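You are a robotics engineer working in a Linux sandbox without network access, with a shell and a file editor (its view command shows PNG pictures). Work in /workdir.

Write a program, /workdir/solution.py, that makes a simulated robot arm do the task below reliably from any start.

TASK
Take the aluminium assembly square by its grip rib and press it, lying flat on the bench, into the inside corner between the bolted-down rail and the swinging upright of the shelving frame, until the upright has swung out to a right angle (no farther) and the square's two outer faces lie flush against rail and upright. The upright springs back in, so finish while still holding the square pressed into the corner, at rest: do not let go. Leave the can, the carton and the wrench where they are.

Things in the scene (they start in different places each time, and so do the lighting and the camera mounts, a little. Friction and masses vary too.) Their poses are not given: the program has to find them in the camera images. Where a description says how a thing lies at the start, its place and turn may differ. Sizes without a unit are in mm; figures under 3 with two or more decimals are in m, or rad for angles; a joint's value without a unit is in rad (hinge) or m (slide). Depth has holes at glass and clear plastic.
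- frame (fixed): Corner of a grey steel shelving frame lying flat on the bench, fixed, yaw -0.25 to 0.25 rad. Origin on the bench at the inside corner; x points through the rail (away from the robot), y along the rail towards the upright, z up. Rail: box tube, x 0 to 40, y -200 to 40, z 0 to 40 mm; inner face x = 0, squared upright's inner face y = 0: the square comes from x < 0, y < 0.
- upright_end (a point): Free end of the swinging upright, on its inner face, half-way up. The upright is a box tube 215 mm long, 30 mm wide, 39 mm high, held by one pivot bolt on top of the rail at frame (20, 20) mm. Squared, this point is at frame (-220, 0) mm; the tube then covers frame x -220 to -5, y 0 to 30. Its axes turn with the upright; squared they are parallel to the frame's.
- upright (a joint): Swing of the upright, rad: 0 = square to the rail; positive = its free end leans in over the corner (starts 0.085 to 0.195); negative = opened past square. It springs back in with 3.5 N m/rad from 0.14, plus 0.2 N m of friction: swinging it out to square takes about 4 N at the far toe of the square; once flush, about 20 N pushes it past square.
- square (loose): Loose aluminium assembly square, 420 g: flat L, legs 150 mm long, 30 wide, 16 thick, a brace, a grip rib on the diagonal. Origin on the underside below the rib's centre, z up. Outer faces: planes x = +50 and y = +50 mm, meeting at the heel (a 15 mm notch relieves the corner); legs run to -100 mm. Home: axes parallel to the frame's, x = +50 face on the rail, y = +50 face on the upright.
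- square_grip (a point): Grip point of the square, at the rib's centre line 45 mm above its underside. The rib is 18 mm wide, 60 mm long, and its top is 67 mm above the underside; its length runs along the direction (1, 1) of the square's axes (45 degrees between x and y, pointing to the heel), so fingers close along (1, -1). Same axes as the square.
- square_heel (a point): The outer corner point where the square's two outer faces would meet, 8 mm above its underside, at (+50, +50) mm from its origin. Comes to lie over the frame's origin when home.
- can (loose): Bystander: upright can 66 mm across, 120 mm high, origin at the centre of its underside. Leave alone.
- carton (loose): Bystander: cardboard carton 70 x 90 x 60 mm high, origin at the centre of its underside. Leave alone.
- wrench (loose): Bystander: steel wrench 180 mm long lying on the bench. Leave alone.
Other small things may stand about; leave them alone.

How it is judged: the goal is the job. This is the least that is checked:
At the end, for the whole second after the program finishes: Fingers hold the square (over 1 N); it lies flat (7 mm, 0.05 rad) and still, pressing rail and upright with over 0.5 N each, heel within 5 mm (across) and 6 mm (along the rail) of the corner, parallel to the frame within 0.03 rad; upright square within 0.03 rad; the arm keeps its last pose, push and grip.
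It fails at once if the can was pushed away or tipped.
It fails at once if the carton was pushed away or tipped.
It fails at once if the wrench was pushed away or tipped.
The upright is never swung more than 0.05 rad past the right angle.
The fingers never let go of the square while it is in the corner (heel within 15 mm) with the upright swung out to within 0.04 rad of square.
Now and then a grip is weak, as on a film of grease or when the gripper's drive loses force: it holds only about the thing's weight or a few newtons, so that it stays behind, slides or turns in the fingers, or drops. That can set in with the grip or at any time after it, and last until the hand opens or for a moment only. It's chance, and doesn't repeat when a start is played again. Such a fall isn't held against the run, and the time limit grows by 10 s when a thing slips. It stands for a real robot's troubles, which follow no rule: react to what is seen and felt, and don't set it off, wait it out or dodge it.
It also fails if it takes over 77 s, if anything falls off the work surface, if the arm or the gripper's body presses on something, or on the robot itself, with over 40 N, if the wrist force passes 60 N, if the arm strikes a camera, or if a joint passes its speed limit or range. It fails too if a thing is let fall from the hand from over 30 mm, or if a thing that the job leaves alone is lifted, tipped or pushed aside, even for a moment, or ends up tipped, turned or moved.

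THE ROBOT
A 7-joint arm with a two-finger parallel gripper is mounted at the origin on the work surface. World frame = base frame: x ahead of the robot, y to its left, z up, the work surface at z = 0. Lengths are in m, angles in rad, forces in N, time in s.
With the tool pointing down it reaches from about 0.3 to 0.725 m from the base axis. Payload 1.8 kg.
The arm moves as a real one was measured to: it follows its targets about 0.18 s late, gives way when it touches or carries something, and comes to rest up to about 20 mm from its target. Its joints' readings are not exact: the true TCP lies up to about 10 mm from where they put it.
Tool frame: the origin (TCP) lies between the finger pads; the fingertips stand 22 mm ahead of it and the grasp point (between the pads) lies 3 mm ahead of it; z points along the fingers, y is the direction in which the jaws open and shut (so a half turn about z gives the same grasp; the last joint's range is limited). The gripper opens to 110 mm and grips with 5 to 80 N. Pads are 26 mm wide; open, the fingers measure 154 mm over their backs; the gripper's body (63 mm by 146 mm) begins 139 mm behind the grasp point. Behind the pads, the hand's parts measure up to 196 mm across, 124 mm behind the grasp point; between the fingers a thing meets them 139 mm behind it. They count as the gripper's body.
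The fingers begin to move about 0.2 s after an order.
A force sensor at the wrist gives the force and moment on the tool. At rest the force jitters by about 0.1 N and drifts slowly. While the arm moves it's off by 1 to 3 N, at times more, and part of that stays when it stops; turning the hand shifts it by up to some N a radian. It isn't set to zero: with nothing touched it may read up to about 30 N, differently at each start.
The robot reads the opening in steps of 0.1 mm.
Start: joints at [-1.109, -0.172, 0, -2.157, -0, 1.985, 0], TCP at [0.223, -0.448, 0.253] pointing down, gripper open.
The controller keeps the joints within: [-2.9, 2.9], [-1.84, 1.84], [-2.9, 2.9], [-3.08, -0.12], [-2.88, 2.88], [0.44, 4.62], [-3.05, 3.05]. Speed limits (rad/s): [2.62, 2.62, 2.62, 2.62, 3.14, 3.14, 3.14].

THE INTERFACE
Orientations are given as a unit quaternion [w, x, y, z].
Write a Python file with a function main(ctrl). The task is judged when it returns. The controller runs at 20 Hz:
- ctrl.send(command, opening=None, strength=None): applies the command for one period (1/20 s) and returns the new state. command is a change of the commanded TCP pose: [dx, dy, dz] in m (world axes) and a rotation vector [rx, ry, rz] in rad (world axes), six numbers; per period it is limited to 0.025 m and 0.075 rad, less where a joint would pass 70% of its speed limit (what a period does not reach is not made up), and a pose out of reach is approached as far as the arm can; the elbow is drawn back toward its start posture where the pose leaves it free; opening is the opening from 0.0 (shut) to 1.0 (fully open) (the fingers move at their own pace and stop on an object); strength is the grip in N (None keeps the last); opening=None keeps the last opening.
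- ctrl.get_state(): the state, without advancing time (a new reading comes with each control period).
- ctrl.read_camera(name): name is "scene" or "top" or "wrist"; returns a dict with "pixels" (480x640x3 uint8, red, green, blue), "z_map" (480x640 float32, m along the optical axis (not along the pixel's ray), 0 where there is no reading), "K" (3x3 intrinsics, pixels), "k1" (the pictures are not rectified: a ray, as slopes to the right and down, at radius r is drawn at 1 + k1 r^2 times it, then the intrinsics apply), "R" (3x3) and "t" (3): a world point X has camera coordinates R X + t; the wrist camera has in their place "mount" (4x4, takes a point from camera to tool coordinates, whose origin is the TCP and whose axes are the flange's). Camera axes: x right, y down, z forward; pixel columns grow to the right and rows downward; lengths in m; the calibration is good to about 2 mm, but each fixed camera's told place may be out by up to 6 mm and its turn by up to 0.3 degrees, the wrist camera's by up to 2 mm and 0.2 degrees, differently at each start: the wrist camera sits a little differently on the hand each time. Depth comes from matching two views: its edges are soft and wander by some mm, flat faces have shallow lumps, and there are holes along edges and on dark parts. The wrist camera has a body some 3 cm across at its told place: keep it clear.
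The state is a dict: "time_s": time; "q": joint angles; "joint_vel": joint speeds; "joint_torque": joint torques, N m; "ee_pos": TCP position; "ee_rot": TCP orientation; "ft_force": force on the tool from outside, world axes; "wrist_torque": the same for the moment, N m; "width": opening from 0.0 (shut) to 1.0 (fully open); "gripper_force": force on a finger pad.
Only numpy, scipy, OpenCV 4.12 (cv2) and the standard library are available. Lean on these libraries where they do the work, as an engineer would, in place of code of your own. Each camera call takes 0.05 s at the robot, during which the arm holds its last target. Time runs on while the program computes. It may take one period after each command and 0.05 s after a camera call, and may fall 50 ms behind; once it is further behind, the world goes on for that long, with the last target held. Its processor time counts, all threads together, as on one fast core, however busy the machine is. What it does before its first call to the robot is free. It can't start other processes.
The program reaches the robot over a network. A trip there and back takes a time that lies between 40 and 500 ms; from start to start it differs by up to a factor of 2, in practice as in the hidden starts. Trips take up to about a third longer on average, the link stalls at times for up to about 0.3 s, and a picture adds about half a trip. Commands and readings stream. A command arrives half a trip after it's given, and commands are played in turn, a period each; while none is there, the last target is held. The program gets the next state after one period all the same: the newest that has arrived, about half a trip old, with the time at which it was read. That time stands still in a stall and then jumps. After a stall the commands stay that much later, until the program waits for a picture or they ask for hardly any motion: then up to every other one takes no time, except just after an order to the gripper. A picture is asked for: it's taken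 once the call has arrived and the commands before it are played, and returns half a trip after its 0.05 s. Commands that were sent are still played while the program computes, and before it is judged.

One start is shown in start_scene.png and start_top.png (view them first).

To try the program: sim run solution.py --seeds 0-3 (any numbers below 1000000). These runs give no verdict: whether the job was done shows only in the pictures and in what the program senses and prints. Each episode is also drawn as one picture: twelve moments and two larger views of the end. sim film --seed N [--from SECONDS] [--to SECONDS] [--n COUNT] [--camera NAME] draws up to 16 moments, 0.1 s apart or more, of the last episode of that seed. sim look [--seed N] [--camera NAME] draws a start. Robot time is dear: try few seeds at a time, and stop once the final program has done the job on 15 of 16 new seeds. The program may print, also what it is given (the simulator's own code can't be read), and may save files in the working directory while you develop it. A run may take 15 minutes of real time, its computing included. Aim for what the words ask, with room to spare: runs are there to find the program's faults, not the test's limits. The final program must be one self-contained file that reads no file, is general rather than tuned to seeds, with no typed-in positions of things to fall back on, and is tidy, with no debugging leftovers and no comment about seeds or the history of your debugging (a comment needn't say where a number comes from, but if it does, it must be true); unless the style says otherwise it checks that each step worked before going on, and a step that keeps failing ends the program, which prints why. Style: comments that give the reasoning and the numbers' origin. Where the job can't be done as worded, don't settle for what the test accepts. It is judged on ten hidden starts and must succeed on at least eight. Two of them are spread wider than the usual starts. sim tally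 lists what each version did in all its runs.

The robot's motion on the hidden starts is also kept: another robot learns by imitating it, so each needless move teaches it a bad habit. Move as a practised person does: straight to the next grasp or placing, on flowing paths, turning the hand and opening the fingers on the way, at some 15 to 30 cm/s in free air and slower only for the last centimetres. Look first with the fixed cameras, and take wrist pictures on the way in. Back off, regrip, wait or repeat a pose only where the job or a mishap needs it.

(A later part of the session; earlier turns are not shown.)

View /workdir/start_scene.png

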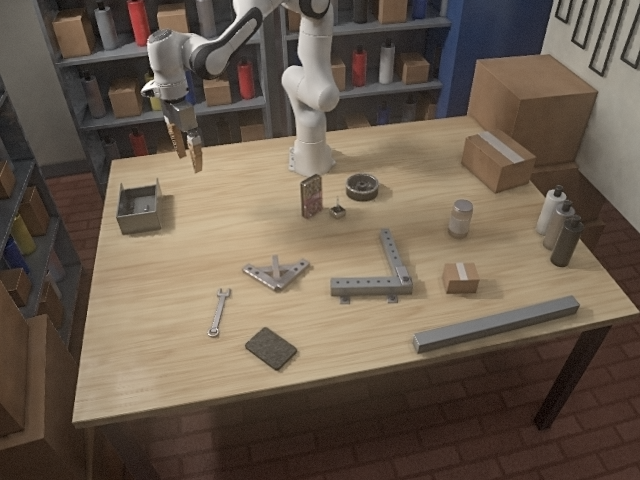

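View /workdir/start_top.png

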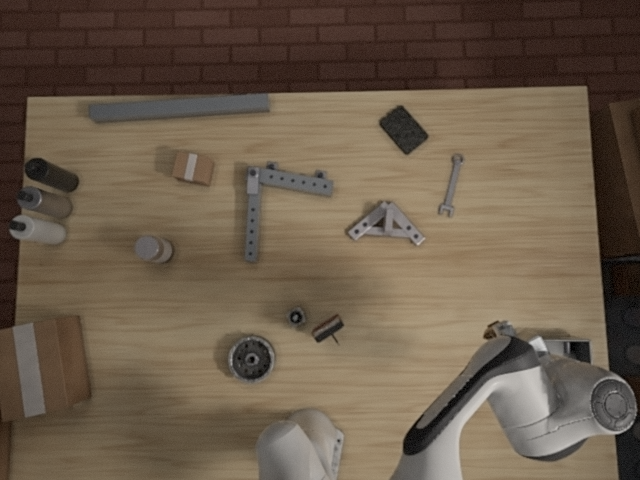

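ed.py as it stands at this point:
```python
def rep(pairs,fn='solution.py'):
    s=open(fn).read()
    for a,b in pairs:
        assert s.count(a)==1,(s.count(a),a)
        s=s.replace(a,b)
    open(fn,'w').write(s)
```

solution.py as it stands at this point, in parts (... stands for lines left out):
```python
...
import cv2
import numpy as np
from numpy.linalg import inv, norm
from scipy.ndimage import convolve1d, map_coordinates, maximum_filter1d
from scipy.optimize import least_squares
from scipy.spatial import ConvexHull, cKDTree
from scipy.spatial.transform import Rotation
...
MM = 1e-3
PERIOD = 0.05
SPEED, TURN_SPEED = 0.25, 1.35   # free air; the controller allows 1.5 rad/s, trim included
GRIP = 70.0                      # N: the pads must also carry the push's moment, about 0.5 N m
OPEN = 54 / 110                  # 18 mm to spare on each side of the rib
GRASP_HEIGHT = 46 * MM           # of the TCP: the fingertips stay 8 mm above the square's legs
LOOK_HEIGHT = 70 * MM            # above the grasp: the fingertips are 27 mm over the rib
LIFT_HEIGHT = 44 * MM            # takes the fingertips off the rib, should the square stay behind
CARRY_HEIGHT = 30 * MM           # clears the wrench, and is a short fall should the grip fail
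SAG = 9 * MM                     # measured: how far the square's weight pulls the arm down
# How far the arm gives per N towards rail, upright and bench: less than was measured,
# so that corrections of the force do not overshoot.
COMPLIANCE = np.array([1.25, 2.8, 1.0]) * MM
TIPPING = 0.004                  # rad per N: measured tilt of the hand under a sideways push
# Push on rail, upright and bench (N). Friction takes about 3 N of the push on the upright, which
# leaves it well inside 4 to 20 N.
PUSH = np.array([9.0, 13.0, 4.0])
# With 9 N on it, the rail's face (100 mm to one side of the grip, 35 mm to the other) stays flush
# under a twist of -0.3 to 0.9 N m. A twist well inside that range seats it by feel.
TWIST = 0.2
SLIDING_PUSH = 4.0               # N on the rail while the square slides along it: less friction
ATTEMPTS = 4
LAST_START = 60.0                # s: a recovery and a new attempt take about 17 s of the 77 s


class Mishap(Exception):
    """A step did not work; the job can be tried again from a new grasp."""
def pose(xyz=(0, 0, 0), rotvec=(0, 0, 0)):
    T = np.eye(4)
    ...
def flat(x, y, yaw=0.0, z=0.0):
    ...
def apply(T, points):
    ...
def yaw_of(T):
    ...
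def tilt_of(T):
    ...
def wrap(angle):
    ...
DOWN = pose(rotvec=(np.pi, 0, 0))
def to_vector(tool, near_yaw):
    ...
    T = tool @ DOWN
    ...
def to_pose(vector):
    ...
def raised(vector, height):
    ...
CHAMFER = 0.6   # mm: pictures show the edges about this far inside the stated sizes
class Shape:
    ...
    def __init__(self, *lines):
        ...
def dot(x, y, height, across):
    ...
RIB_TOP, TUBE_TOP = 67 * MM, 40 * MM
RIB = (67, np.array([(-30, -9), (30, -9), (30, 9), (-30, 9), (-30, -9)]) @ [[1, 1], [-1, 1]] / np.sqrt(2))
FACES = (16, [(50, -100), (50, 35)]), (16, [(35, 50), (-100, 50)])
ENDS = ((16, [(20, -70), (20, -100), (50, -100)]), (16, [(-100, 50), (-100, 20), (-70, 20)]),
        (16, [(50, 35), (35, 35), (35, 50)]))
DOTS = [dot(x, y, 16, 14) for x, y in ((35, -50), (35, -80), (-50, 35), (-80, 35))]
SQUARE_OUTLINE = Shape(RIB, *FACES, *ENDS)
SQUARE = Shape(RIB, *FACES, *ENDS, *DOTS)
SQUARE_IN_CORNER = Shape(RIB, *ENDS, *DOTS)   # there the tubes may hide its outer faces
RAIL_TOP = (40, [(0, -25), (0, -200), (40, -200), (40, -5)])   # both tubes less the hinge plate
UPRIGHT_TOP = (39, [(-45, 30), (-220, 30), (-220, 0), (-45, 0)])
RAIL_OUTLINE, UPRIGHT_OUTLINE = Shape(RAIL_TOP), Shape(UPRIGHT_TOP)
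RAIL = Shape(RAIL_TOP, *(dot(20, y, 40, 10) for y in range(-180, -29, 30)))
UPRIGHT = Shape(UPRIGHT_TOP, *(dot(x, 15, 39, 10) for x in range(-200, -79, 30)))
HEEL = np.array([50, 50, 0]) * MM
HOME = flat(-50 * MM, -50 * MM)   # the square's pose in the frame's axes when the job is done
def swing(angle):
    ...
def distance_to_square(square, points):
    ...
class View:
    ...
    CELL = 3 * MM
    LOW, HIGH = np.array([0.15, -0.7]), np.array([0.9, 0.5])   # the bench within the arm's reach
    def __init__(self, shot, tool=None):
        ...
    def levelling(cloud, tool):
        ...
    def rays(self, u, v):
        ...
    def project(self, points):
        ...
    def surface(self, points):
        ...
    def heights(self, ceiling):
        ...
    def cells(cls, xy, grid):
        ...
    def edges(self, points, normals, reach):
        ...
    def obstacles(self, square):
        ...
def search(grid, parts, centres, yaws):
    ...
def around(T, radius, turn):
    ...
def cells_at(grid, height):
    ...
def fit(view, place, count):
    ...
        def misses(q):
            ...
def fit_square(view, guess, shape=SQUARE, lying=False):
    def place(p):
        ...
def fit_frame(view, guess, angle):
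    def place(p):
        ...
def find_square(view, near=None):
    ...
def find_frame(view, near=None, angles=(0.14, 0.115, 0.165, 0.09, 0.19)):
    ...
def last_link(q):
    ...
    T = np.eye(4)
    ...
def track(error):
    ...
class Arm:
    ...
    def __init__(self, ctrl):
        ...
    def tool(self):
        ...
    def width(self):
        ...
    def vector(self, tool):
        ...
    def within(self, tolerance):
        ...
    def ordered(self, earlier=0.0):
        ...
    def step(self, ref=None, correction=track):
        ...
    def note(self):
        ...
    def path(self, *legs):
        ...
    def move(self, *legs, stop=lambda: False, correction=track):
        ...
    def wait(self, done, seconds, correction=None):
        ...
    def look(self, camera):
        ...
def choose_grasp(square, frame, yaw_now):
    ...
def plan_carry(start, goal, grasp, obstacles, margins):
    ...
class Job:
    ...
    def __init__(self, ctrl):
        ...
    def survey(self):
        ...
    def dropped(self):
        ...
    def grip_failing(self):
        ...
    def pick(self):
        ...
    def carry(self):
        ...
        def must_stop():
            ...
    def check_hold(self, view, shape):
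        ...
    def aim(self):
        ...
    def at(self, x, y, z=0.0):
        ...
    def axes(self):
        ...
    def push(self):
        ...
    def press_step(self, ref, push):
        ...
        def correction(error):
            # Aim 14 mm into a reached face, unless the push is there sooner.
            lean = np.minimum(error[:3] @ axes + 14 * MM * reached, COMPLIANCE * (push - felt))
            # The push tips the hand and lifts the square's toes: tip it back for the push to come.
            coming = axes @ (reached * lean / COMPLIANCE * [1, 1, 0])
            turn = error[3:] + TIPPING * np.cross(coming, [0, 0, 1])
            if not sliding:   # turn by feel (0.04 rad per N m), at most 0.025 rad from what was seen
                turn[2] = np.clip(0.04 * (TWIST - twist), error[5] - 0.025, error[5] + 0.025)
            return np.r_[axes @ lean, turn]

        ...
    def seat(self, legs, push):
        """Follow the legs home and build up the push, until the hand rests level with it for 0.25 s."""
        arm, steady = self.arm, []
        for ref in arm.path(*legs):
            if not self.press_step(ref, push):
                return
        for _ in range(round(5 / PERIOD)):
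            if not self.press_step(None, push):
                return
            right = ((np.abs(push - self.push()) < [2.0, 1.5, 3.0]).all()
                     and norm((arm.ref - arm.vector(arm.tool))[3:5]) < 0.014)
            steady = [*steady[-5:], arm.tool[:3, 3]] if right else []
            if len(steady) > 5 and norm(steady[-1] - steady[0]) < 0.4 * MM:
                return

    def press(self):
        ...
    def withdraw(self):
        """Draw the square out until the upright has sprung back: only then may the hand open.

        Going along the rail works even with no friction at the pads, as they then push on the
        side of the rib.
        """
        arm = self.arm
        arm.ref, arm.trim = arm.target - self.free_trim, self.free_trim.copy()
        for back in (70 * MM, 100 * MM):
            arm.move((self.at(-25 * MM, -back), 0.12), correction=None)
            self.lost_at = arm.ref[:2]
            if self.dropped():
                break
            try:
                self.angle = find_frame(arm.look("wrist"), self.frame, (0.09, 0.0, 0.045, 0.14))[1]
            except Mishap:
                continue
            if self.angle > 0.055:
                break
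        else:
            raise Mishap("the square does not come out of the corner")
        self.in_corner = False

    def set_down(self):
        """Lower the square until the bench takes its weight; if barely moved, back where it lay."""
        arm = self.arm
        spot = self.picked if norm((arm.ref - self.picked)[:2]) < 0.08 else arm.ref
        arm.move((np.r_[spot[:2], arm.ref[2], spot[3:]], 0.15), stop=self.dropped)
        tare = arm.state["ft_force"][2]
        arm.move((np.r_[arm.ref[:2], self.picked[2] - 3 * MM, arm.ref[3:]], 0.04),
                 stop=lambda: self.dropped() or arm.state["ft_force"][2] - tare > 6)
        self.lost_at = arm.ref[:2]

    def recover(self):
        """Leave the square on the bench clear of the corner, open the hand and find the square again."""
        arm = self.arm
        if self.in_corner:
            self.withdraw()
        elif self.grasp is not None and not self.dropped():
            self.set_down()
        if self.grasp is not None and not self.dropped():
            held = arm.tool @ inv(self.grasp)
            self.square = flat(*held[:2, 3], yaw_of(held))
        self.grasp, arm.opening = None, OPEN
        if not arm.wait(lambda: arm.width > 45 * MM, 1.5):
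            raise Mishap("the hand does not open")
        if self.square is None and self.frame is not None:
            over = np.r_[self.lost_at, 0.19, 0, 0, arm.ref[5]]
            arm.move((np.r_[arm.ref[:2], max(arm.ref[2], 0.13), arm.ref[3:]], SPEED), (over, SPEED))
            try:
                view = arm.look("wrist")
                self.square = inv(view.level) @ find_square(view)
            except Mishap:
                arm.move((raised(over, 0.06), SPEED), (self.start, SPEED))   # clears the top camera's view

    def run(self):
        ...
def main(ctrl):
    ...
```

```bash
cd /workdir; python3 - <<'E'
from ed import rep
rep([
("TWIST = 0.2\n","TWIST = 0.45\n"),
("(0.04 rad per N m)","(0.05 rad per N m)"),("np.clip(0.04 * (TWIST","np.clip(0.05 * (TWIST"),
("[9.0, 13.0, 4.0]","[9.0, 13.0, 4.5]"),("[2.0, 1.5, 3.0]","[2.0, 1.5, 4.0]"),
("""        spot = self.picked if norm((arm.ref - self.picked)[:2]) < 0.08 else arm.ref
""","""        spot = self.picked if norm(self.lost_at - self.picked[:2]) < 0.05 else arm.ref
        self.lost_at = spot[:2]
"""),
("""tare > 6)
        self.lost_at = arm.ref[:2]
""","""tare > 6)
"""),
("""            over = np.r_[self.lost_at, 0.19, 0, 0, arm.ref[5]]
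""","""            # Stand back 60 mm on the side away from the camera, or the fingers hide the square.
            over = np.r_[self.lost_at - 0.06 * arm.tool[:2, 0], 0.2, 0, 0, arm.ref[5]]
"""),
])
E
cat solution.py rec.py devtail.py > dev.py; (cat solution.py rec.py devtail.py fault.py; echo "MODE='stay'") > dev_stay.py; sim run dev.py --seeds 15; sim run dev.py --seeds 3;  sim run dev_stay.py --seeds 7; cat solution.py
```

```text
seed 15: ran (17.63 s, 0.57 s of it while the program computed)
  peaks (forces smoothed over 0.04 s; joint_speed as a share of its limit): {'wrist_N': 17.29, 'joint_speed': 0.35}
  printed:
       sq 0.3 [ 483.  -292.5    0.   508.1    0. ] su 0.77 vs guess [ -0.5  -2.6   0.  -51.9   0. ]
       frame support 0.66   fr [ 593.7  234.     0.5 -228.2    0. ] 0.151
       sq 3.4 [ 484.4 -303.6    0.   529.3    0. ] su 0.47 vs guess [-2.  -2.5  0.  21.2  0. ]
       sq 9.7 [ 480.   136.    33.1 -232.     4.7] su 0.62 vs guess [ 0.1  1.9 -1.1  1.   2.4]
       frame support 0.85   fr [ 599.4  232.1   -0.4 -203.5    0. ] 0.147
       frame support 0.66   fr [ 600.3  232.     0.  -199.6    0. ] -0.005
       sq 16.1 [ 541.4  192.6   -0.6 -206.2   10.3] su 0.48 vs guess [ -0.2  -0.6  -0.5 -10.4   2.4]
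    Holding the square in the corner: upright -0.005 rad, square turned -0.007 and tilted 0.010 rad, heel at [ 0.4 -0.6 -1.3] mm, push [ 7.8 12.6  6.3] N trip 0.22 q7 1.83 Mz 0.44 zmax 0.101
    tag r552502
seed 15 drawn, picture: /workdir/pics/film_29_15.png
1 run
seed 3: ran (16.91 s, 0.42 s of it while the program computed)
  peaks (forces smoothed over 0.04 s; joint_speed as a share of its limit): {'wrist_N': 15.36, 'joint_speed': 0.35}
  printed:
       sq 0.4 [  424.5  -260.2     0.  -2473.1     0. ] su 0.76 vs guess [ 1.4 -0.7  0.  30.1  0. ]
       frame support 0.82   fr [656.5  53.7   0.5  37.4   0. ] 0.099
       sq 3.1 [  426.8  -263.5     0.  -2451.1     0. ] su 0.78 vs guess [-3.5 -0.7  0.  22.   0. ]
       sq 8.9 [576.5 -48.7  27.5  11.7  19.7] su 0.59 vs guess [-4.1 -0.3 -0.8  0.2 11.3]
       frame support 0.91   fr [658.6  55.3   0.9  73.5   0. ] 0.094
       frame support 0.65   fr [660.9  55.6   1.   68.6   0. ] -0.003
       sq 15.3 [614.6   2.1   0.4  62.9  11.9] su 0.35 vs guess [-0.4 -0.6  0.4 -7.4 15.2]
    Holding the square in the corner: upright -0.003 rad, square turned -0.006 and tilted 0.012 rad, heel at [ 0.4 -0.6 -1.4] mm, push [ 8.3 12.7  7.4] N trip 0.33 q7 1.15 Mz 0.42 zmax 0.095
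    tag r593988
seed 3 drawn, picture: /workdir/pics/film_30_3.png
1 run
seed 7: ran (23.38 s, 0.47 s of it while the program computed)
  peaks (forces smoothed over 0.04 s; joint_speed as a share of its limit): {'wrist_N': 15.9, 'joint_speed': 0.58}
  printed:
       sq 0.3 [ 470.2 -304.5    0.  1416.7    0. ] su 0.77 vs guess [ 2.8  4.3  0.  16.7  0. ]
       frame support 0.88   fr [ 651.6  165.4    0.3 -142.2    0. ] 0.133
       sq 2.9 [ 473.4 -310.9    0.  1438.8    0. ] su 0.88 vs guess [1.5 1.  0.  2.1 0. ]
    Attempt 1, 6.3 s: the square slips in the fingers.
       sq 9.2 [ 476.4 -307.2    0.  1419.4    0. ] su 0.94 vs guess [ 0.9 -0.3  0.  -0.6  0. ]
       sq 10.7 [ 477.7 -309.     0.  1421.9    0. ] su 0.87 vs guess [-2.  -1.4  0.  22.5  0. ]
       sq 16.3 [ 548.9   68.7   32.3 -110.1   14.7] su 0.54 vs guess [ 2.4  2.8 -2.7  8.6  2.2]
       frame support 0.27   fr [ 659.   166.8    1.4 -117.6    0. ] 0.128
       frame support 0.45   fr [ 660.3  166.2    1.2 -112.7    0. ] -0.004
       sq 21.8 [ 605.   122.     0.3 -115.8   14.7] su 0.62 vs guess [-0.9 -0.6  0.6 -4.4 14.5]
    Holding the square in the corner: upright -0.004 rad, square turned -0.003 and tilted 0.015 rad, heel at [ 0.2 -0.3 -1.7] mm, push [ 8.  12.8  6. ] N trip 0.20 q7 2.72 Mz 0.29 zmax 0.203
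    tag r645243
seed 7 drawn, picture: /workdir/pics/film_31_7.png
1 run
"""Press the assembly square into the frame's corner until the upright stands square, and hold it.

The top camera finds the square, the frame and whatever stands between them. Wrist pictures above
the square and in front of the corner then measure both against the hand, which cancels the errors
of the joint readings. The last centimetres go by force: swinging the upright to square takes 4 N
and pushing it farther 20 N, so a push between the two stops by itself with both faces flush.
"""
import cv2
import numpy as np
from numpy.linalg import inv, norm
from scipy.ndimage import convolve1d, map_coordinates, maximum_filter1d
from scipy.optimize import least_squares
from scipy.spatial import ConvexHull, cKDTree
from scipy.spatial.transform import Rotation

cv2.setNumThreads(1)

MM = 1e-3
PERIOD = 0.05
SPEED, TURN_SPEED = 0.25, 1.35   # free air; the controller allows 1.5 rad/s, trim included
GRIP = 70.0                      # N: the pads must also carry the push's moment, about 0.5 N m
OPEN = 54 / 110                  # 18 mm to spare on each side of the rib
GRASP_HEIGHT = 46 * MM           # of the TCP: the fingertips stay 8 mm above the square's legs
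LOOK_HEIGHT = 70 * MM            # above the grasp: the fingertips are 27 mm over the rib
LIFT_HEIGHT = 44 * MM            # takes the fingertips off the rib, should the square stay behind
CARRY_HEIGHT = 30 * MM           # clears the wrench, and is a short fall should the grip fail
SAG = 9 * MM                     # measured: how far the square's weight pulls the arm down
# How far the arm gives per N towards rail, upright and bench: less than was measured,
# so that corrections of the force do not overshoot.
COMPLIANCE = np.array([1.25, 2.8, 1.0]) * MM
TIPPING = 0.004                  # rad per N: measured tilt of the hand under a sideways push
# Push on rail, upright and bench (N). Friction takes about 3 N of the push on the upright, which
# leaves it well inside 4 to 20 N.
PUSH = np.array([9.0, 13.0, 4.5])
# With 9 N on it, the rail's face (100 mm to one side of the grip, 35 mm to the other) stays flush
# under a twist of -0.3 to 0.9 N m. A twist well inside that range seats it by feel.
TWIST = 0.45
SLIDING_PUSH = 4.0               # N on the rail while the square slides along it: less friction
ATTEMPTS = 4
LAST_START = 60.0                # s: a recovery and a new attempt take about 17 s of the 77 s


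class Mishap(Exception):
    """A step did not work; the job can be tried again from a new grasp."""


# ---------------------------------------------------------------- poses

def pose(xyz=(0, 0, 0), rotvec=(0, 0, 0)):
    T = np.eye(4)
    T[:3, :3] = cv2.Rodrigues(np.asarray(rotvec, float))[0]
    T[:3, 3] = xyz
    return T


def flat(x, y, yaw=0.0, z=0.0):
    return pose((x, y, z), (0, 0, yaw))


def apply(T, points):
    return np.asarray(points) @ T[:3, :3].T + T[:3, 3]


def yaw_of(T):
    return np.arctan2(T[1, 0], T[0, 0])


def tilt_of(T):
    return np.arccos(min(1.0, abs(T[2, 2])))


def wrap(angle):
    return (angle + np.pi) % (2 * np.pi) - np.pi


DOWN = pose(rotvec=(np.pi, 0, 0))


def to_vector(tool, near_yaw):
    """A tool pose as (x, y, z, tilt about x, tilt about y, yaw), with the yaw not wrapped."""
    T = tool @ DOWN
    tilt = np.array([-T[1, 2], T[0, 2], 0.0]) / np.sinc(tilt_of(T) / np.pi)
    yaw = yaw_of(pose(rotvec=-tilt) @ T)
    return np.r_[T[:3, 3], tilt[:2], near_yaw + wrap(yaw - near_yaw)]


def to_pose(vector):
    return pose(vector[:3], (*vector[3:5], 0)) @ flat(0, 0, vector[5]) @ DOWN


def raised(vector, height):
    return vector + [0, 0, height, 0, 0, 0]


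# ---------------------------------------------------------------- shapes

CHAMFER = 0.6   # mm: pictures show the edges about this far inside the stated sizes


class Shape:
    """Points along the edges of a part's top faces, in the part's own axes."""

    def __init__(self, *lines):
        """Each line is (height, corners running anticlockwise round the face), in mm."""
        edge, normal = [], []
        for height, corners in lines:
            corners = np.array(corners, float)
            for a, b in zip(corners, corners[1:]):
                length = norm(b - a)
                along = (b - a) / length
                count = max(1, int(length / 4.5))
                for s in (np.arange(count) + 0.5) * length / count:
                    edge.append([*(a + s * along), height])
                    normal.append([along[1], -along[0], 0.0])
        self.normal = np.array(normal)
        self.edge = (np.array(edge) - CHAMFER * self.normal) * MM
        self.inner = self.edge - 4.5 * MM * self.normal


def dot(x, y, height, across):
    """A dark dot as an octagon. Places and sizes of the dots were measured in wrist pictures."""
    turn, radius = np.linspace(0, 2 * np.pi, 9), (across / 2 + CHAMFER) / np.cos(np.pi / 8)
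    return height, np.c_[x + radius * np.cos(turn), y + radius * np.sin(turn)]


RIB_TOP, TUBE_TOP = 67 * MM, 40 * MM
RIB = (67, np.array([(-30, -9), (30, -9), (30, 9), (-30, 9), (-30, -9)]) @ [[1, 1], [-1, 1]] / np.sqrt(2))
FACES = (16, [(50, -100), (50, 35)]), (16, [(35, 50), (-100, 50)])
ENDS = ((16, [(20, -70), (20, -100), (50, -100)]), (16, [(-100, 50), (-100, 20), (-70, 20)]),
        (16, [(50, 35), (35, 35), (35, 50)]))
DOTS = [dot(x, y, 16, 14) for x, y in ((35, -50), (35, -80), (-50, 35), (-80, 35))]
SQUARE_OUTLINE = Shape(RIB, *FACES, *ENDS)
SQUARE = Shape(RIB, *FACES, *ENDS, *DOTS)
SQUARE_IN_CORNER = Shape(RIB, *ENDS, *DOTS)   # there the tubes may hide its outer faces
RAIL_TOP = (40, [(0, -25), (0, -200), (40, -200), (40, -5)])   # both tubes less the hinge plate
UPRIGHT_TOP = (39, [(-45, 30), (-220, 30), (-220, 0), (-45, 0)])
RAIL_OUTLINE, UPRIGHT_OUTLINE = Shape(RAIL_TOP), Shape(UPRIGHT_TOP)
RAIL = Shape(RAIL_TOP, *(dot(20, y, 40, 10) for y in range(-180, -29, 30)))
UPRIGHT = Shape(UPRIGHT_TOP, *(dot(x, 15, 39, 10) for x in range(-200, -79, 30)))
HEEL = np.array([50, 50, 0]) * MM
HOME = flat(-50 * MM, -50 * MM)   # the square's pose in the frame's axes when the job is done


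def swing(angle):
    """The upright's axes in the frame's: a turn about the pivot bolt at (20, 20) mm."""
    return flat(20 * MM, 20 * MM, angle) @ flat(-20 * MM, -20 * MM)


def distance_to_square(square, points):
    """Plan-view distance of points from the square's convex outline (near corners, a bit less)."""
    x, y = apply(inv(square), points)[:, :2].T
    return np.max([x - 50 * MM, y - 50 * MM, -x - 100 * MM, -y - 100 * MM,
                   (x + y - 85 * MM) / np.sqrt(2), (-x - y - 80 * MM) / np.sqrt(2)], axis=0)


# ---------------------------------------------------------------- pictures

class View:
    """One colour and depth picture, with the camera's pose corrected so that the bench is z = 0."""

    CELL = 3 * MM
    LOW, HIGH = np.array([0.15, -0.7]), np.array([0.9, 0.5])   # the bench within the arm's reach

    def __init__(self, shot, tool=None):
        self.K, self.k1, self.depth, self.pixels = shot["K"], shot["k1"], shot["z_map"], shot["pixels"]
        if tool is None:
            T = np.eye(4)
            T[:3, :3], T[:3, 3] = shot["R"], shot["t"]
            T, step = inv(T), 1
        else:
            T, step = tool @ shot["mount"], 2
        v, u = step * np.array(np.nonzero(self.depth[::step, ::step] > 0))
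        cloud = apply(T, self.rays(u, v) * self.depth[v, u, None])
        cloud = cloud[((cloud[:, :2] > self.LOW) & (cloud[:, :2] < self.HIGH)).all(1)]
        self.level = self.levelling(cloud[::11], tool)
        self.cloud = apply(self.level, cloud)
        self.camera = self.level @ T
        self.to_camera = inv(self.camera)
        self.tool = None if tool is None else self.level @ tool

    @staticmethod
    def levelling(cloud, tool):
        """The small turn (about the TCP, for the wrist camera) and lift that level the bench."""
        near = cloud[np.abs(cloud[:, 2]) < 0.04]
        if len(near) < 200:
            raise Mishap("the camera does not see the bench")
        A = np.c_[near[:, :2], np.ones(len(near))]
        plane = np.array([0, 0, np.percentile(near[:, 2], 35)])
        for band in (10 * MM, 6 * MM, 4 * MM, 3 * MM):
            on = np.abs(A @ plane - near[:, 2]) < band
            plane = np.linalg.lstsq(A[on], near[on, 2], rcond=None)[0]
        middle = np.r_[A.mean(0)[:2], plane @ A.mean(0)]
        pivot = middle if tool is None else tool[:3, 3]
        level = pose(pivot, (-plane[1], plane[0], 0)) @ pose(-pivot)
        level[2, 3] -= apply(level, middle)[2]
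        return level

    def rays(self, u, v):
        ray = (np.c_[u, v] - self.K[:2, 2]) / self.K.diagonal()[:2]
        r2 = drawn = (ray ** 2).sum(1)
        for _ in range(3):
            r2 = drawn / (1 + self.k1 * r2) ** 2
        return np.c_[ray / (1 + self.k1 * r2)[:, None], np.ones(len(u))]

    def project(self, points):
        p = apply(self.to_camera, points)
        ray = p[:, :2] / p[:, 2:]
        ray *= 1 + self.k1 * (ray ** 2).sum(1, keepdims=True)
        return ray * self.K.diagonal()[:2] + self.K[:2, 2]

    def surface(self, points):
        """What the depth picture shows in the direction of each point; NaN in its holes."""
        seen = map_coordinates(self.depth, self.project(points).T[::-1], order=0)
        scale = np.where(seen > 0, seen / apply(self.to_camera, points)[:, 2], np.nan)
        return self.camera[:3, 3] + (points - self.camera[:3, 3]) * scale[:, None]

    def heights(self, ceiling):
        """Plan view of the highest point under the ceiling in each cell; NaN where none is seen."""
        points = self.cloud[self.cloud[:, 2] < ceiling]
        points = points[np.argsort(points[:, 2])]
        grid = np.full(np.ceil((self.HIGH - self.LOW) / self.CELL).astype(int) + 1, np.nan, np.float32)
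        grid[self.cells(points[:, :2], grid)] = points[:, 2]
        return grid

    @classmethod
    def cells(cls, xy, grid):
        index = np.rint((xy - cls.LOW) / cls.CELL).astype(np.int32)
        return index[..., 0].clip(0, grid.shape[0] - 1), index[..., 1].clip(0, grid.shape[1] - 1)

    def edges(self, points, normals, reach):
        """The strongest colour step within reach across each edge point: pixel, normal, found."""
        uv = self.project(points)
        along = self.project(points + MM * np.cross(normals, [0, 0, 1])) - uv
        along /= norm(along, axis=1, keepdims=True)
        across = along[:, ::-1] * [1, -1]
        half = max(2.0, reach * self.K[0, 0] / np.median(apply(self.to_camera, points)[:, 2]))
        steps = np.arange(-half - 1, half + 1.01, 0.5)
        strip = 0.0
        for side in (-1, 0, 1):
            at = (uv + side * along)[:, None] + steps[:, None] * across[:, None]
            strip = strip + cv2.remap(self.pixels, at.astype(np.float32), None, cv2.INTER_LINEAR).astype(float)
        # Metal differs from wood in hue, which shadows leave alone, so hue weighs more.
        bright = np.log(strip.sum(2) + 30)
        warm = np.log(strip[..., 0] + 10) - np.log(strip[..., 2] + 10)
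        step = np.hypot(bright[:, 4:] - bright[:, :-4], 3 * (warm[:, 4:] - warm[:, :-4]))
        best = step.argmax(1).clip(1, step.shape[1] - 2)
        a, b, c = (step[np.arange(len(uv)), best + i] for i in (-1, 0, 1))
        offset = steps[best + 2] + 0.25 * (a - c) / np.minimum(a - 2 * b + c, -1e-9)
        return uv + offset[:, None] * across, across, (b >= a) & (b >= c) & (b > 0.08)

    def obstacles(self, square):
        """Points of all that stands on the bench, other than the square and the flattest things."""
        points = self.cloud[(self.cloud[:, 2] > 14 * MM) & (self.cloud[:, 2] < 0.2)]
< truncated lines 299-595 >
...opy()
            for i, point in enumerate(path):
                # Where it starts the square touches nothing; the margin grows as errors can.
                near = distance_to_square(to_pose(point) @ inv(grasp), obstacles) < np.minimum(margins, 0.4 * swept[i])
                need[i] = max(need[i], obstacles[near, 2].max(initial=0) + 25 * MM)
            # One arch over everything, up a little early and down a little late.
            need = np.maximum(low, maximum_filter1d(np.where(need > low, need, 0), 3))
            arch = np.sort(ConvexHull(np.vstack([np.c_[s, need], (0, 0), (1, 0)])).vertices)[:-2]
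            height = np.interp(s, s[arch], need[arch])
            path[:, 2] += height
            if (need == low).all():
                return path
            # Cost in seconds; going over something counts extra, as a fall there ends askew.
            plans.append((np.maximum(moved / SPEED, turned / TURN_SPEED).sum() + 40 * height.mean(), path))
    return min(plans, key=lambda plan: plan[0])[1]


# ---------------------------------------------------------------- the job

class Job:
    """Poses of things are kept in the world as the joint readings put it, where the arm is steered."""

    def __init__(self, ctrl):
        self.arm = Arm(ctrl)
        self.start = self.arm.ref.copy()
        self.frame = None
        self.square = None      # where it lies; None when it is held or has to be looked for
        self.grasp = None       # the tool's pose in the square's axes, while it is held
        self.in_corner = False

    def survey(self):
        view = self.arm.look("top")
        square = find_square(view)
        self.frame, self.angle = find_frame(view)
        self.square = self.surveyed = square
        self.obstacles = view.obstacles(square)
        # The carry strays by up to 15 mm. A brush with the bolted frame is harmless; the rest is loose.
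        tubes = apply(self.frame, np.vstack([RAIL.edge, apply(swing(self.angle), UPRIGHT.edge)]))
        self.margins = np.where(cKDTree(tubes[:, :2]).query(self.obstacles[:, :2])[0] < 25 * MM, 18 * MM, 30 * MM)

    def dropped(self):
        return self.arm.width < 8 * MM

    def grip_failing(self):
        """The drive has been weak for 0.25 s, or the square has sunk 9 mm in the fingers.

        Nearer their tips the fingers flex more: measured, they read 0.14 mm less per mm.
        """
        return self.arm.slack > 0.25 or self.arm.width < self.held_width - 1.3 * MM

    def pick(self):
        arm, expected = self.arm, self.square
        grasp, yaw, self.corner_yaw = choose_grasp(expected, self.frame, arm.ref[5])
        above = raised(to_vector(expected @ grasp, yaw), LOOK_HEIGHT)
        arm.opening = OPEN
        if arm.ref[2] < above[2]:
            arm.move((np.r_[arm.ref[:2], above[2], arm.ref[3:]], SPEED), (above, SPEED))
        else:   # an arc that stays high over the clutter and comes in from above
            crest = raised(above, (arm.ref[2] - above[2]) / 2)
            arm.move(*(((1 - s) ** 2 * arm.ref + 2 * s * (1 - s) * crest + s ** 2 * above, SPEED)
                       for s in np.linspace(0.1, 1, 10)))

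        self.square, self.lost_at = None, above[:2]
        view = arm.look("wrist")
        self.square = inv(view.level) @ find_square(view, expected)
        if self.surveyed is not None:
            # The top camera and the joint readings disagree much alike all over the bench.
            shift = np.r_[(self.square - self.surveyed)[:2, 3], 0]
            self.frame, self.obstacles, self.surveyed = pose(shift) @ self.frame, self.obstacles + shift, None
        goal = arm.vector(self.square @ grasp)
        if norm((goal - arm.ref)[:2]) > 45 * MM or abs(goal[5] - arm.ref[5]) > 0.3:
            raise Mishap("the square is not where it was expected")

        arm.move((raised(goal, 45 * MM), 0.12), (raised(goal, 12 * MM), 0.1), (goal, 0.04))
        # Off centre, the closing fingers would shove the square, perhaps into the wrench.
        arm.wait(lambda: arm.within([4 * MM, 1.5 * MM, 3 * MM]), 1.5, track)
        if not arm.within([10 * MM, 6 * MM, 6 * MM]):
            raise Mishap("the fingers did not get down round the rib")
        arm.opening = 0.0
        if not arm.wait(lambda: arm.state["gripper_force"] > 0.9 * GRIP and 12 * MM < arm.width < 21 * MM, 1.5):
            raise Mishap("the fingers have no firm hold on the rib")
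        self.held_width, self.grasp = arm.width, inv(self.square) @ arm.tool
        self.picked = arm.ref = arm.vector(arm.tool)
        arm.trim = arm.target - arm.ref

    def carry(self):
        arm = self.arm
        # Turning about the square's own axis keeps it level, whatever tilt the readings show.
        entry = self.square @ flat(0, 0, yaw_of(self.frame) - yaw_of(self.square))
        # There it is 32 mm clear of the rail, and its toe 30 mm clear of the leaning upright.
        heel = flat(-32 * MM, -30 * MM - 202 * MM * np.tan(self.angle))
        entry[:2, 3] = (self.frame @ heel @ HOME)[:2, 3]
        goal = to_vector(entry @ self.grasp, self.corner_yaw)
        path = plan_carry(arm.ref, goal, self.grasp, self.obstacles, self.margins)
        path[:, 2] += SAG * np.linspace(1, 0, len(path))
        self.square = None

        def must_stop():
            """With a failing grip, stop where the square can be put down."""
            self.lost_at = arm.tool[:2, 3]
            return self.dropped() or self.grip_failing() and (
                norm(self.lost_at - self.picked[:2]) < 20 * MM
                or (distance_to_square(to_pose(arm.ref) @ inv(self.grasp), self.obstacles) > 35 * MM).all())

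        if not arm.move((path[0], 0.11), *((point, SPEED) for point in path[1:]), stop=must_stop):
            raise Mishap("the square slips in the fingers")

    def check_hold(self, view, shape):
        """The square's pose in the picture, if it still sits well in the fingers."""
        expected = view.tool @ inv(self.grasp)
        square, support = fit_square(view, expected, shape)
        slid = inv(expected) @ square
        if self.grip_failing() or support < 0.2 or norm(slid[:3, 3]) > 12 * MM or tilt_of(slid) > 0.06:
            raise Mishap("the square has slipped in the fingers")
        return square

    def aim(self):
        """Measure square and frame in one picture, and zero the force sensor with nothing touched."""
        view = self.arm.look("wrist")
        self.grasp = inv(self.check_hold(view, SQUARE)) @ view.tool
        frame, self.angle = find_frame(view, self.frame, [self.angle])
        self.frame = inv(view.level) @ frame
        self.tare, self.twist_tare = np.array(self.arm.state["ft_force"]), self.arm.state["wrist_torque"][2]
        self.free_trim, self.held_width = self.arm.trim.copy(), self.arm.width

    def at(self, x, y, z=0.0):
        """The tool's pose with the square parallel to the frame and its heel at (x, y, z) in it."""
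        return self.arm.vector(self.frame @ flat(x, y, 0, z) @ HOME @ self.grasp)

    @property
    def axes(self):
        """Columns that point into the rail, the upright and the bench."""
        return self.frame[:3, :3] * [1, 1, -1]

    def push(self):
        return (self.tare - self.arm.state["ft_force"]) @ self.axes

    def press_step(self, ref, push):
        """One period of following ref, leaning on each face that has been reached with its push.

        Returns False if the hand has gone so far beyond home that the pads may be sliding.
        """
        arm, axes, home = self.arm, self.axes, self.at(0, 0)[:3]
        if self.grip_failing():
            raise Mishap("the grip gives way under the push")
        reached = (arm.ordered()[0][:3] - home) @ axes > -1.5 * MM
        beyond = (arm.tool[:3, 3] - home) @ axes
        felt, twist = self.push(), self.twist_tare - arm.state["wrist_torque"][2]
        sliding = beyond[1] < -MM and felt[1] < push[1] - 2
        if sliding:
            push = np.r_[SLIDING_PUSH, push[1:]]

        def correction(error):
            # Aim 14 mm into a reached face, unless the push is there sooner.
            lean = np.minimum(error[:3] @ axes + 14 * MM * reached, COMPLIANCE * (push - felt))
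            # The push tips the hand and lifts the square's toes: tip it back for the push to come.
            coming = axes @ (reached * lean / COMPLIANCE * [1, 1, 0])
            turn = error[3:] + TIPPING * np.cross(coming, [0, 0, 1])
            if not sliding:   # turn by feel (0.05 rad per N m), at most 0.025 rad from what was seen
                turn[2] = np.clip(0.05 * (TWIST - twist), error[5] - 0.025, error[5] + 0.025)
            return np.r_[axes @ lean, turn]

        arm.step(ref, correction)
        return beyond[:2].max() < 9 * MM   # flexing under the push reads as up to 5 mm

    def seat(self, legs, push):
        """Follow the legs home and build up the push, until the hand rests level with it for 0.25 s."""
        arm, steady = self.arm, []
        for ref in arm.path(*legs):
            if not self.press_step(ref, push):
                return
        for _ in range(round(5 / PERIOD)):
            if not self.press_step(None, push):
                return
            right = ((np.abs(push - self.push()) < [2.0, 1.5, 4.0]).all()
                     and norm((arm.ref - arm.vector(arm.tool))[3:5]) < 0.014)
            steady = [*steady[-5:], arm.tool[:3, 3]] if right else []
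            if len(steady) > 5 and norm(steady[-1] - steady[0]) < 0.4 * MM:
                return

    def press(self):
        """Set the square down, bring it to the rail, slide it home along that, and check the result."""
        arm, push = self.arm, PUSH.copy()
        # The toe, 170 mm from the pivot, meets the upright with the heel this far along the rail.
        touch = -170 * MM * np.tan(self.angle)
        legs = [(self.at(-16 * MM, touch - 20 * MM, 8 * MM), 0.08), (self.at(-8 * MM, touch - 12 * MM), 0.04),
                (self.at(0, touch - 3 * MM), 0.04), (self.at(0, 0), 0.03)]
        self.in_corner = True
        for _ in range(3):
            self.seat(legs, push)
            view = arm.look("wrist")
            frame, angle = find_frame(view, self.frame, (0.0, 0.04, 0.1, -0.04))
            # Had it kept its place in the fingers, the square could not be inside the tubes.
            if apply(inv(frame) @ view.tool @ inv(self.grasp), HEEL)[:2].max() > 4 * MM:
                raise Mishap("the square slides in the fingers under the push")
            square = self.check_hold(view, SQUARE_IN_CORNER)
            off = inv(frame) @ square
            heel = apply(off, HEEL)
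            report = (f"upright {angle:+.3f} rad, square turned {yaw_of(off):+.3f} and tilted {tilt_of(off):.3f} rad, "
                      f"heel at {np.round(heel / MM, 1)} mm, push {np.round(self.push(), 1)} N")
            # Little over half of what the job allows, which leaves the rest for the picture's error.
            if (abs(angle) < 0.017 and abs(yaw_of(off)) < 0.017 and tilt_of(off) < 0.03
                    and (np.abs(heel) < [3 * MM, 3 * MM, 4 * MM]).all() and (self.push()[:2] > 0.7 * push[:2]).all()):
                return report
            # Not home: aim anew from this picture, and push harder or less as the upright asks.
            self.frame, self.grasp = inv(view.level) @ frame, inv(square) @ view.tool
            push[1] += np.clip(100 * angle, -1.5, 1.5)
            legs = [(self.at(0, 0), 0.03)]
        raise Mishap("the square does not come flush: " + report)

    def withdraw(self):
        """Draw the square out until the upright has sprung back: only then may the hand open.

        Going along the rail works even with no friction at the pads, as they then push on the
        side of the rib.
        """
        arm = self.arm
        arm.ref, arm.trim = arm.target - self.free_trim, self.free_trim.copy()
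        for back in (70 * MM, 100 * MM):
            arm.move((self.at(-25 * MM, -back), 0.12), correction=None)
            self.lost_at = arm.ref[:2]
            if self.dropped():
                break
            try:
                self.angle = find_frame(arm.look("wrist"), self.frame, (0.09, 0.0, 0.045, 0.14))[1]
            except Mishap:
                continue
            if self.angle > 0.055:
                break
        else:
            raise Mishap("the square does not come out of the corner")
        self.in_corner = False

    def set_down(self):
        """Lower the square until the bench takes its weight; if barely moved, back where it lay."""
        arm = self.arm
        spot = self.picked if norm(self.lost_at - self.picked[:2]) < 0.05 else arm.ref
        self.lost_at = spot[:2]
        arm.move((np.r_[spot[:2], arm.ref[2], spot[3:]], 0.15), stop=self.dropped)
        tare = arm.state["ft_force"][2]
        arm.move((np.r_[arm.ref[:2], self.picked[2] - 3 * MM, arm.ref[3:]], 0.04),
                 stop=lambda: self.dropped() or arm.state["ft_force"][2] - tare > 6)

    def recover(self):
        """Leave the square on the bench clear of the corner, open the hand and find the square again."""
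        arm = self.arm
        if self.in_corner:
            self.withdraw()
        elif self.grasp is not None and not self.dropped():
            self.set_down()
        if self.grasp is not None and not self.dropped():
            held = arm.tool @ inv(self.grasp)
            self.square = flat(*held[:2, 3], yaw_of(held))
        self.grasp, arm.opening = None, OPEN
        if not arm.wait(lambda: arm.width > 45 * MM, 1.5):
            raise Mishap("the hand does not open")
        if self.square is None and self.frame is not None:
            # Stand back 60 mm on the side away from the camera, or the fingers hide the square.
            over = np.r_[self.lost_at - 0.06 * arm.tool[:2, 0], 0.2, 0, 0, arm.ref[5]]
            arm.move((np.r_[arm.ref[:2], max(arm.ref[2], 0.13), arm.ref[3:]], SPEED), (over, SPEED))
            try:
                view = arm.look("wrist")
                self.square = inv(view.level) @ find_square(view)
            except Mishap:
                arm.move((raised(over, 0.06), SPEED), (self.start, SPEED))   # clears the top camera's view

    def run(self):
        for attempt in range(1, ATTEMPTS + 1):
            try:
                if self.square is None:
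                    self.survey()
                self.pick()
                self.carry()
                self.aim()
                return "Holding the square in the corner: " + self.press()
            except Mishap as mishap:
                print(f"Attempt {attempt}, {self.arm.clock:.1f} s: {mishap}.")
            if attempt == ATTEMPTS or self.arm.clock > LAST_START:
                break
            try:
                self.recover()
            except Mishap as mishap:
                return f"Giving up: {mishap}."
        return "Giving up: no attempt worked."


def main(ctrl):
    print(Job(ctrl).run())
```

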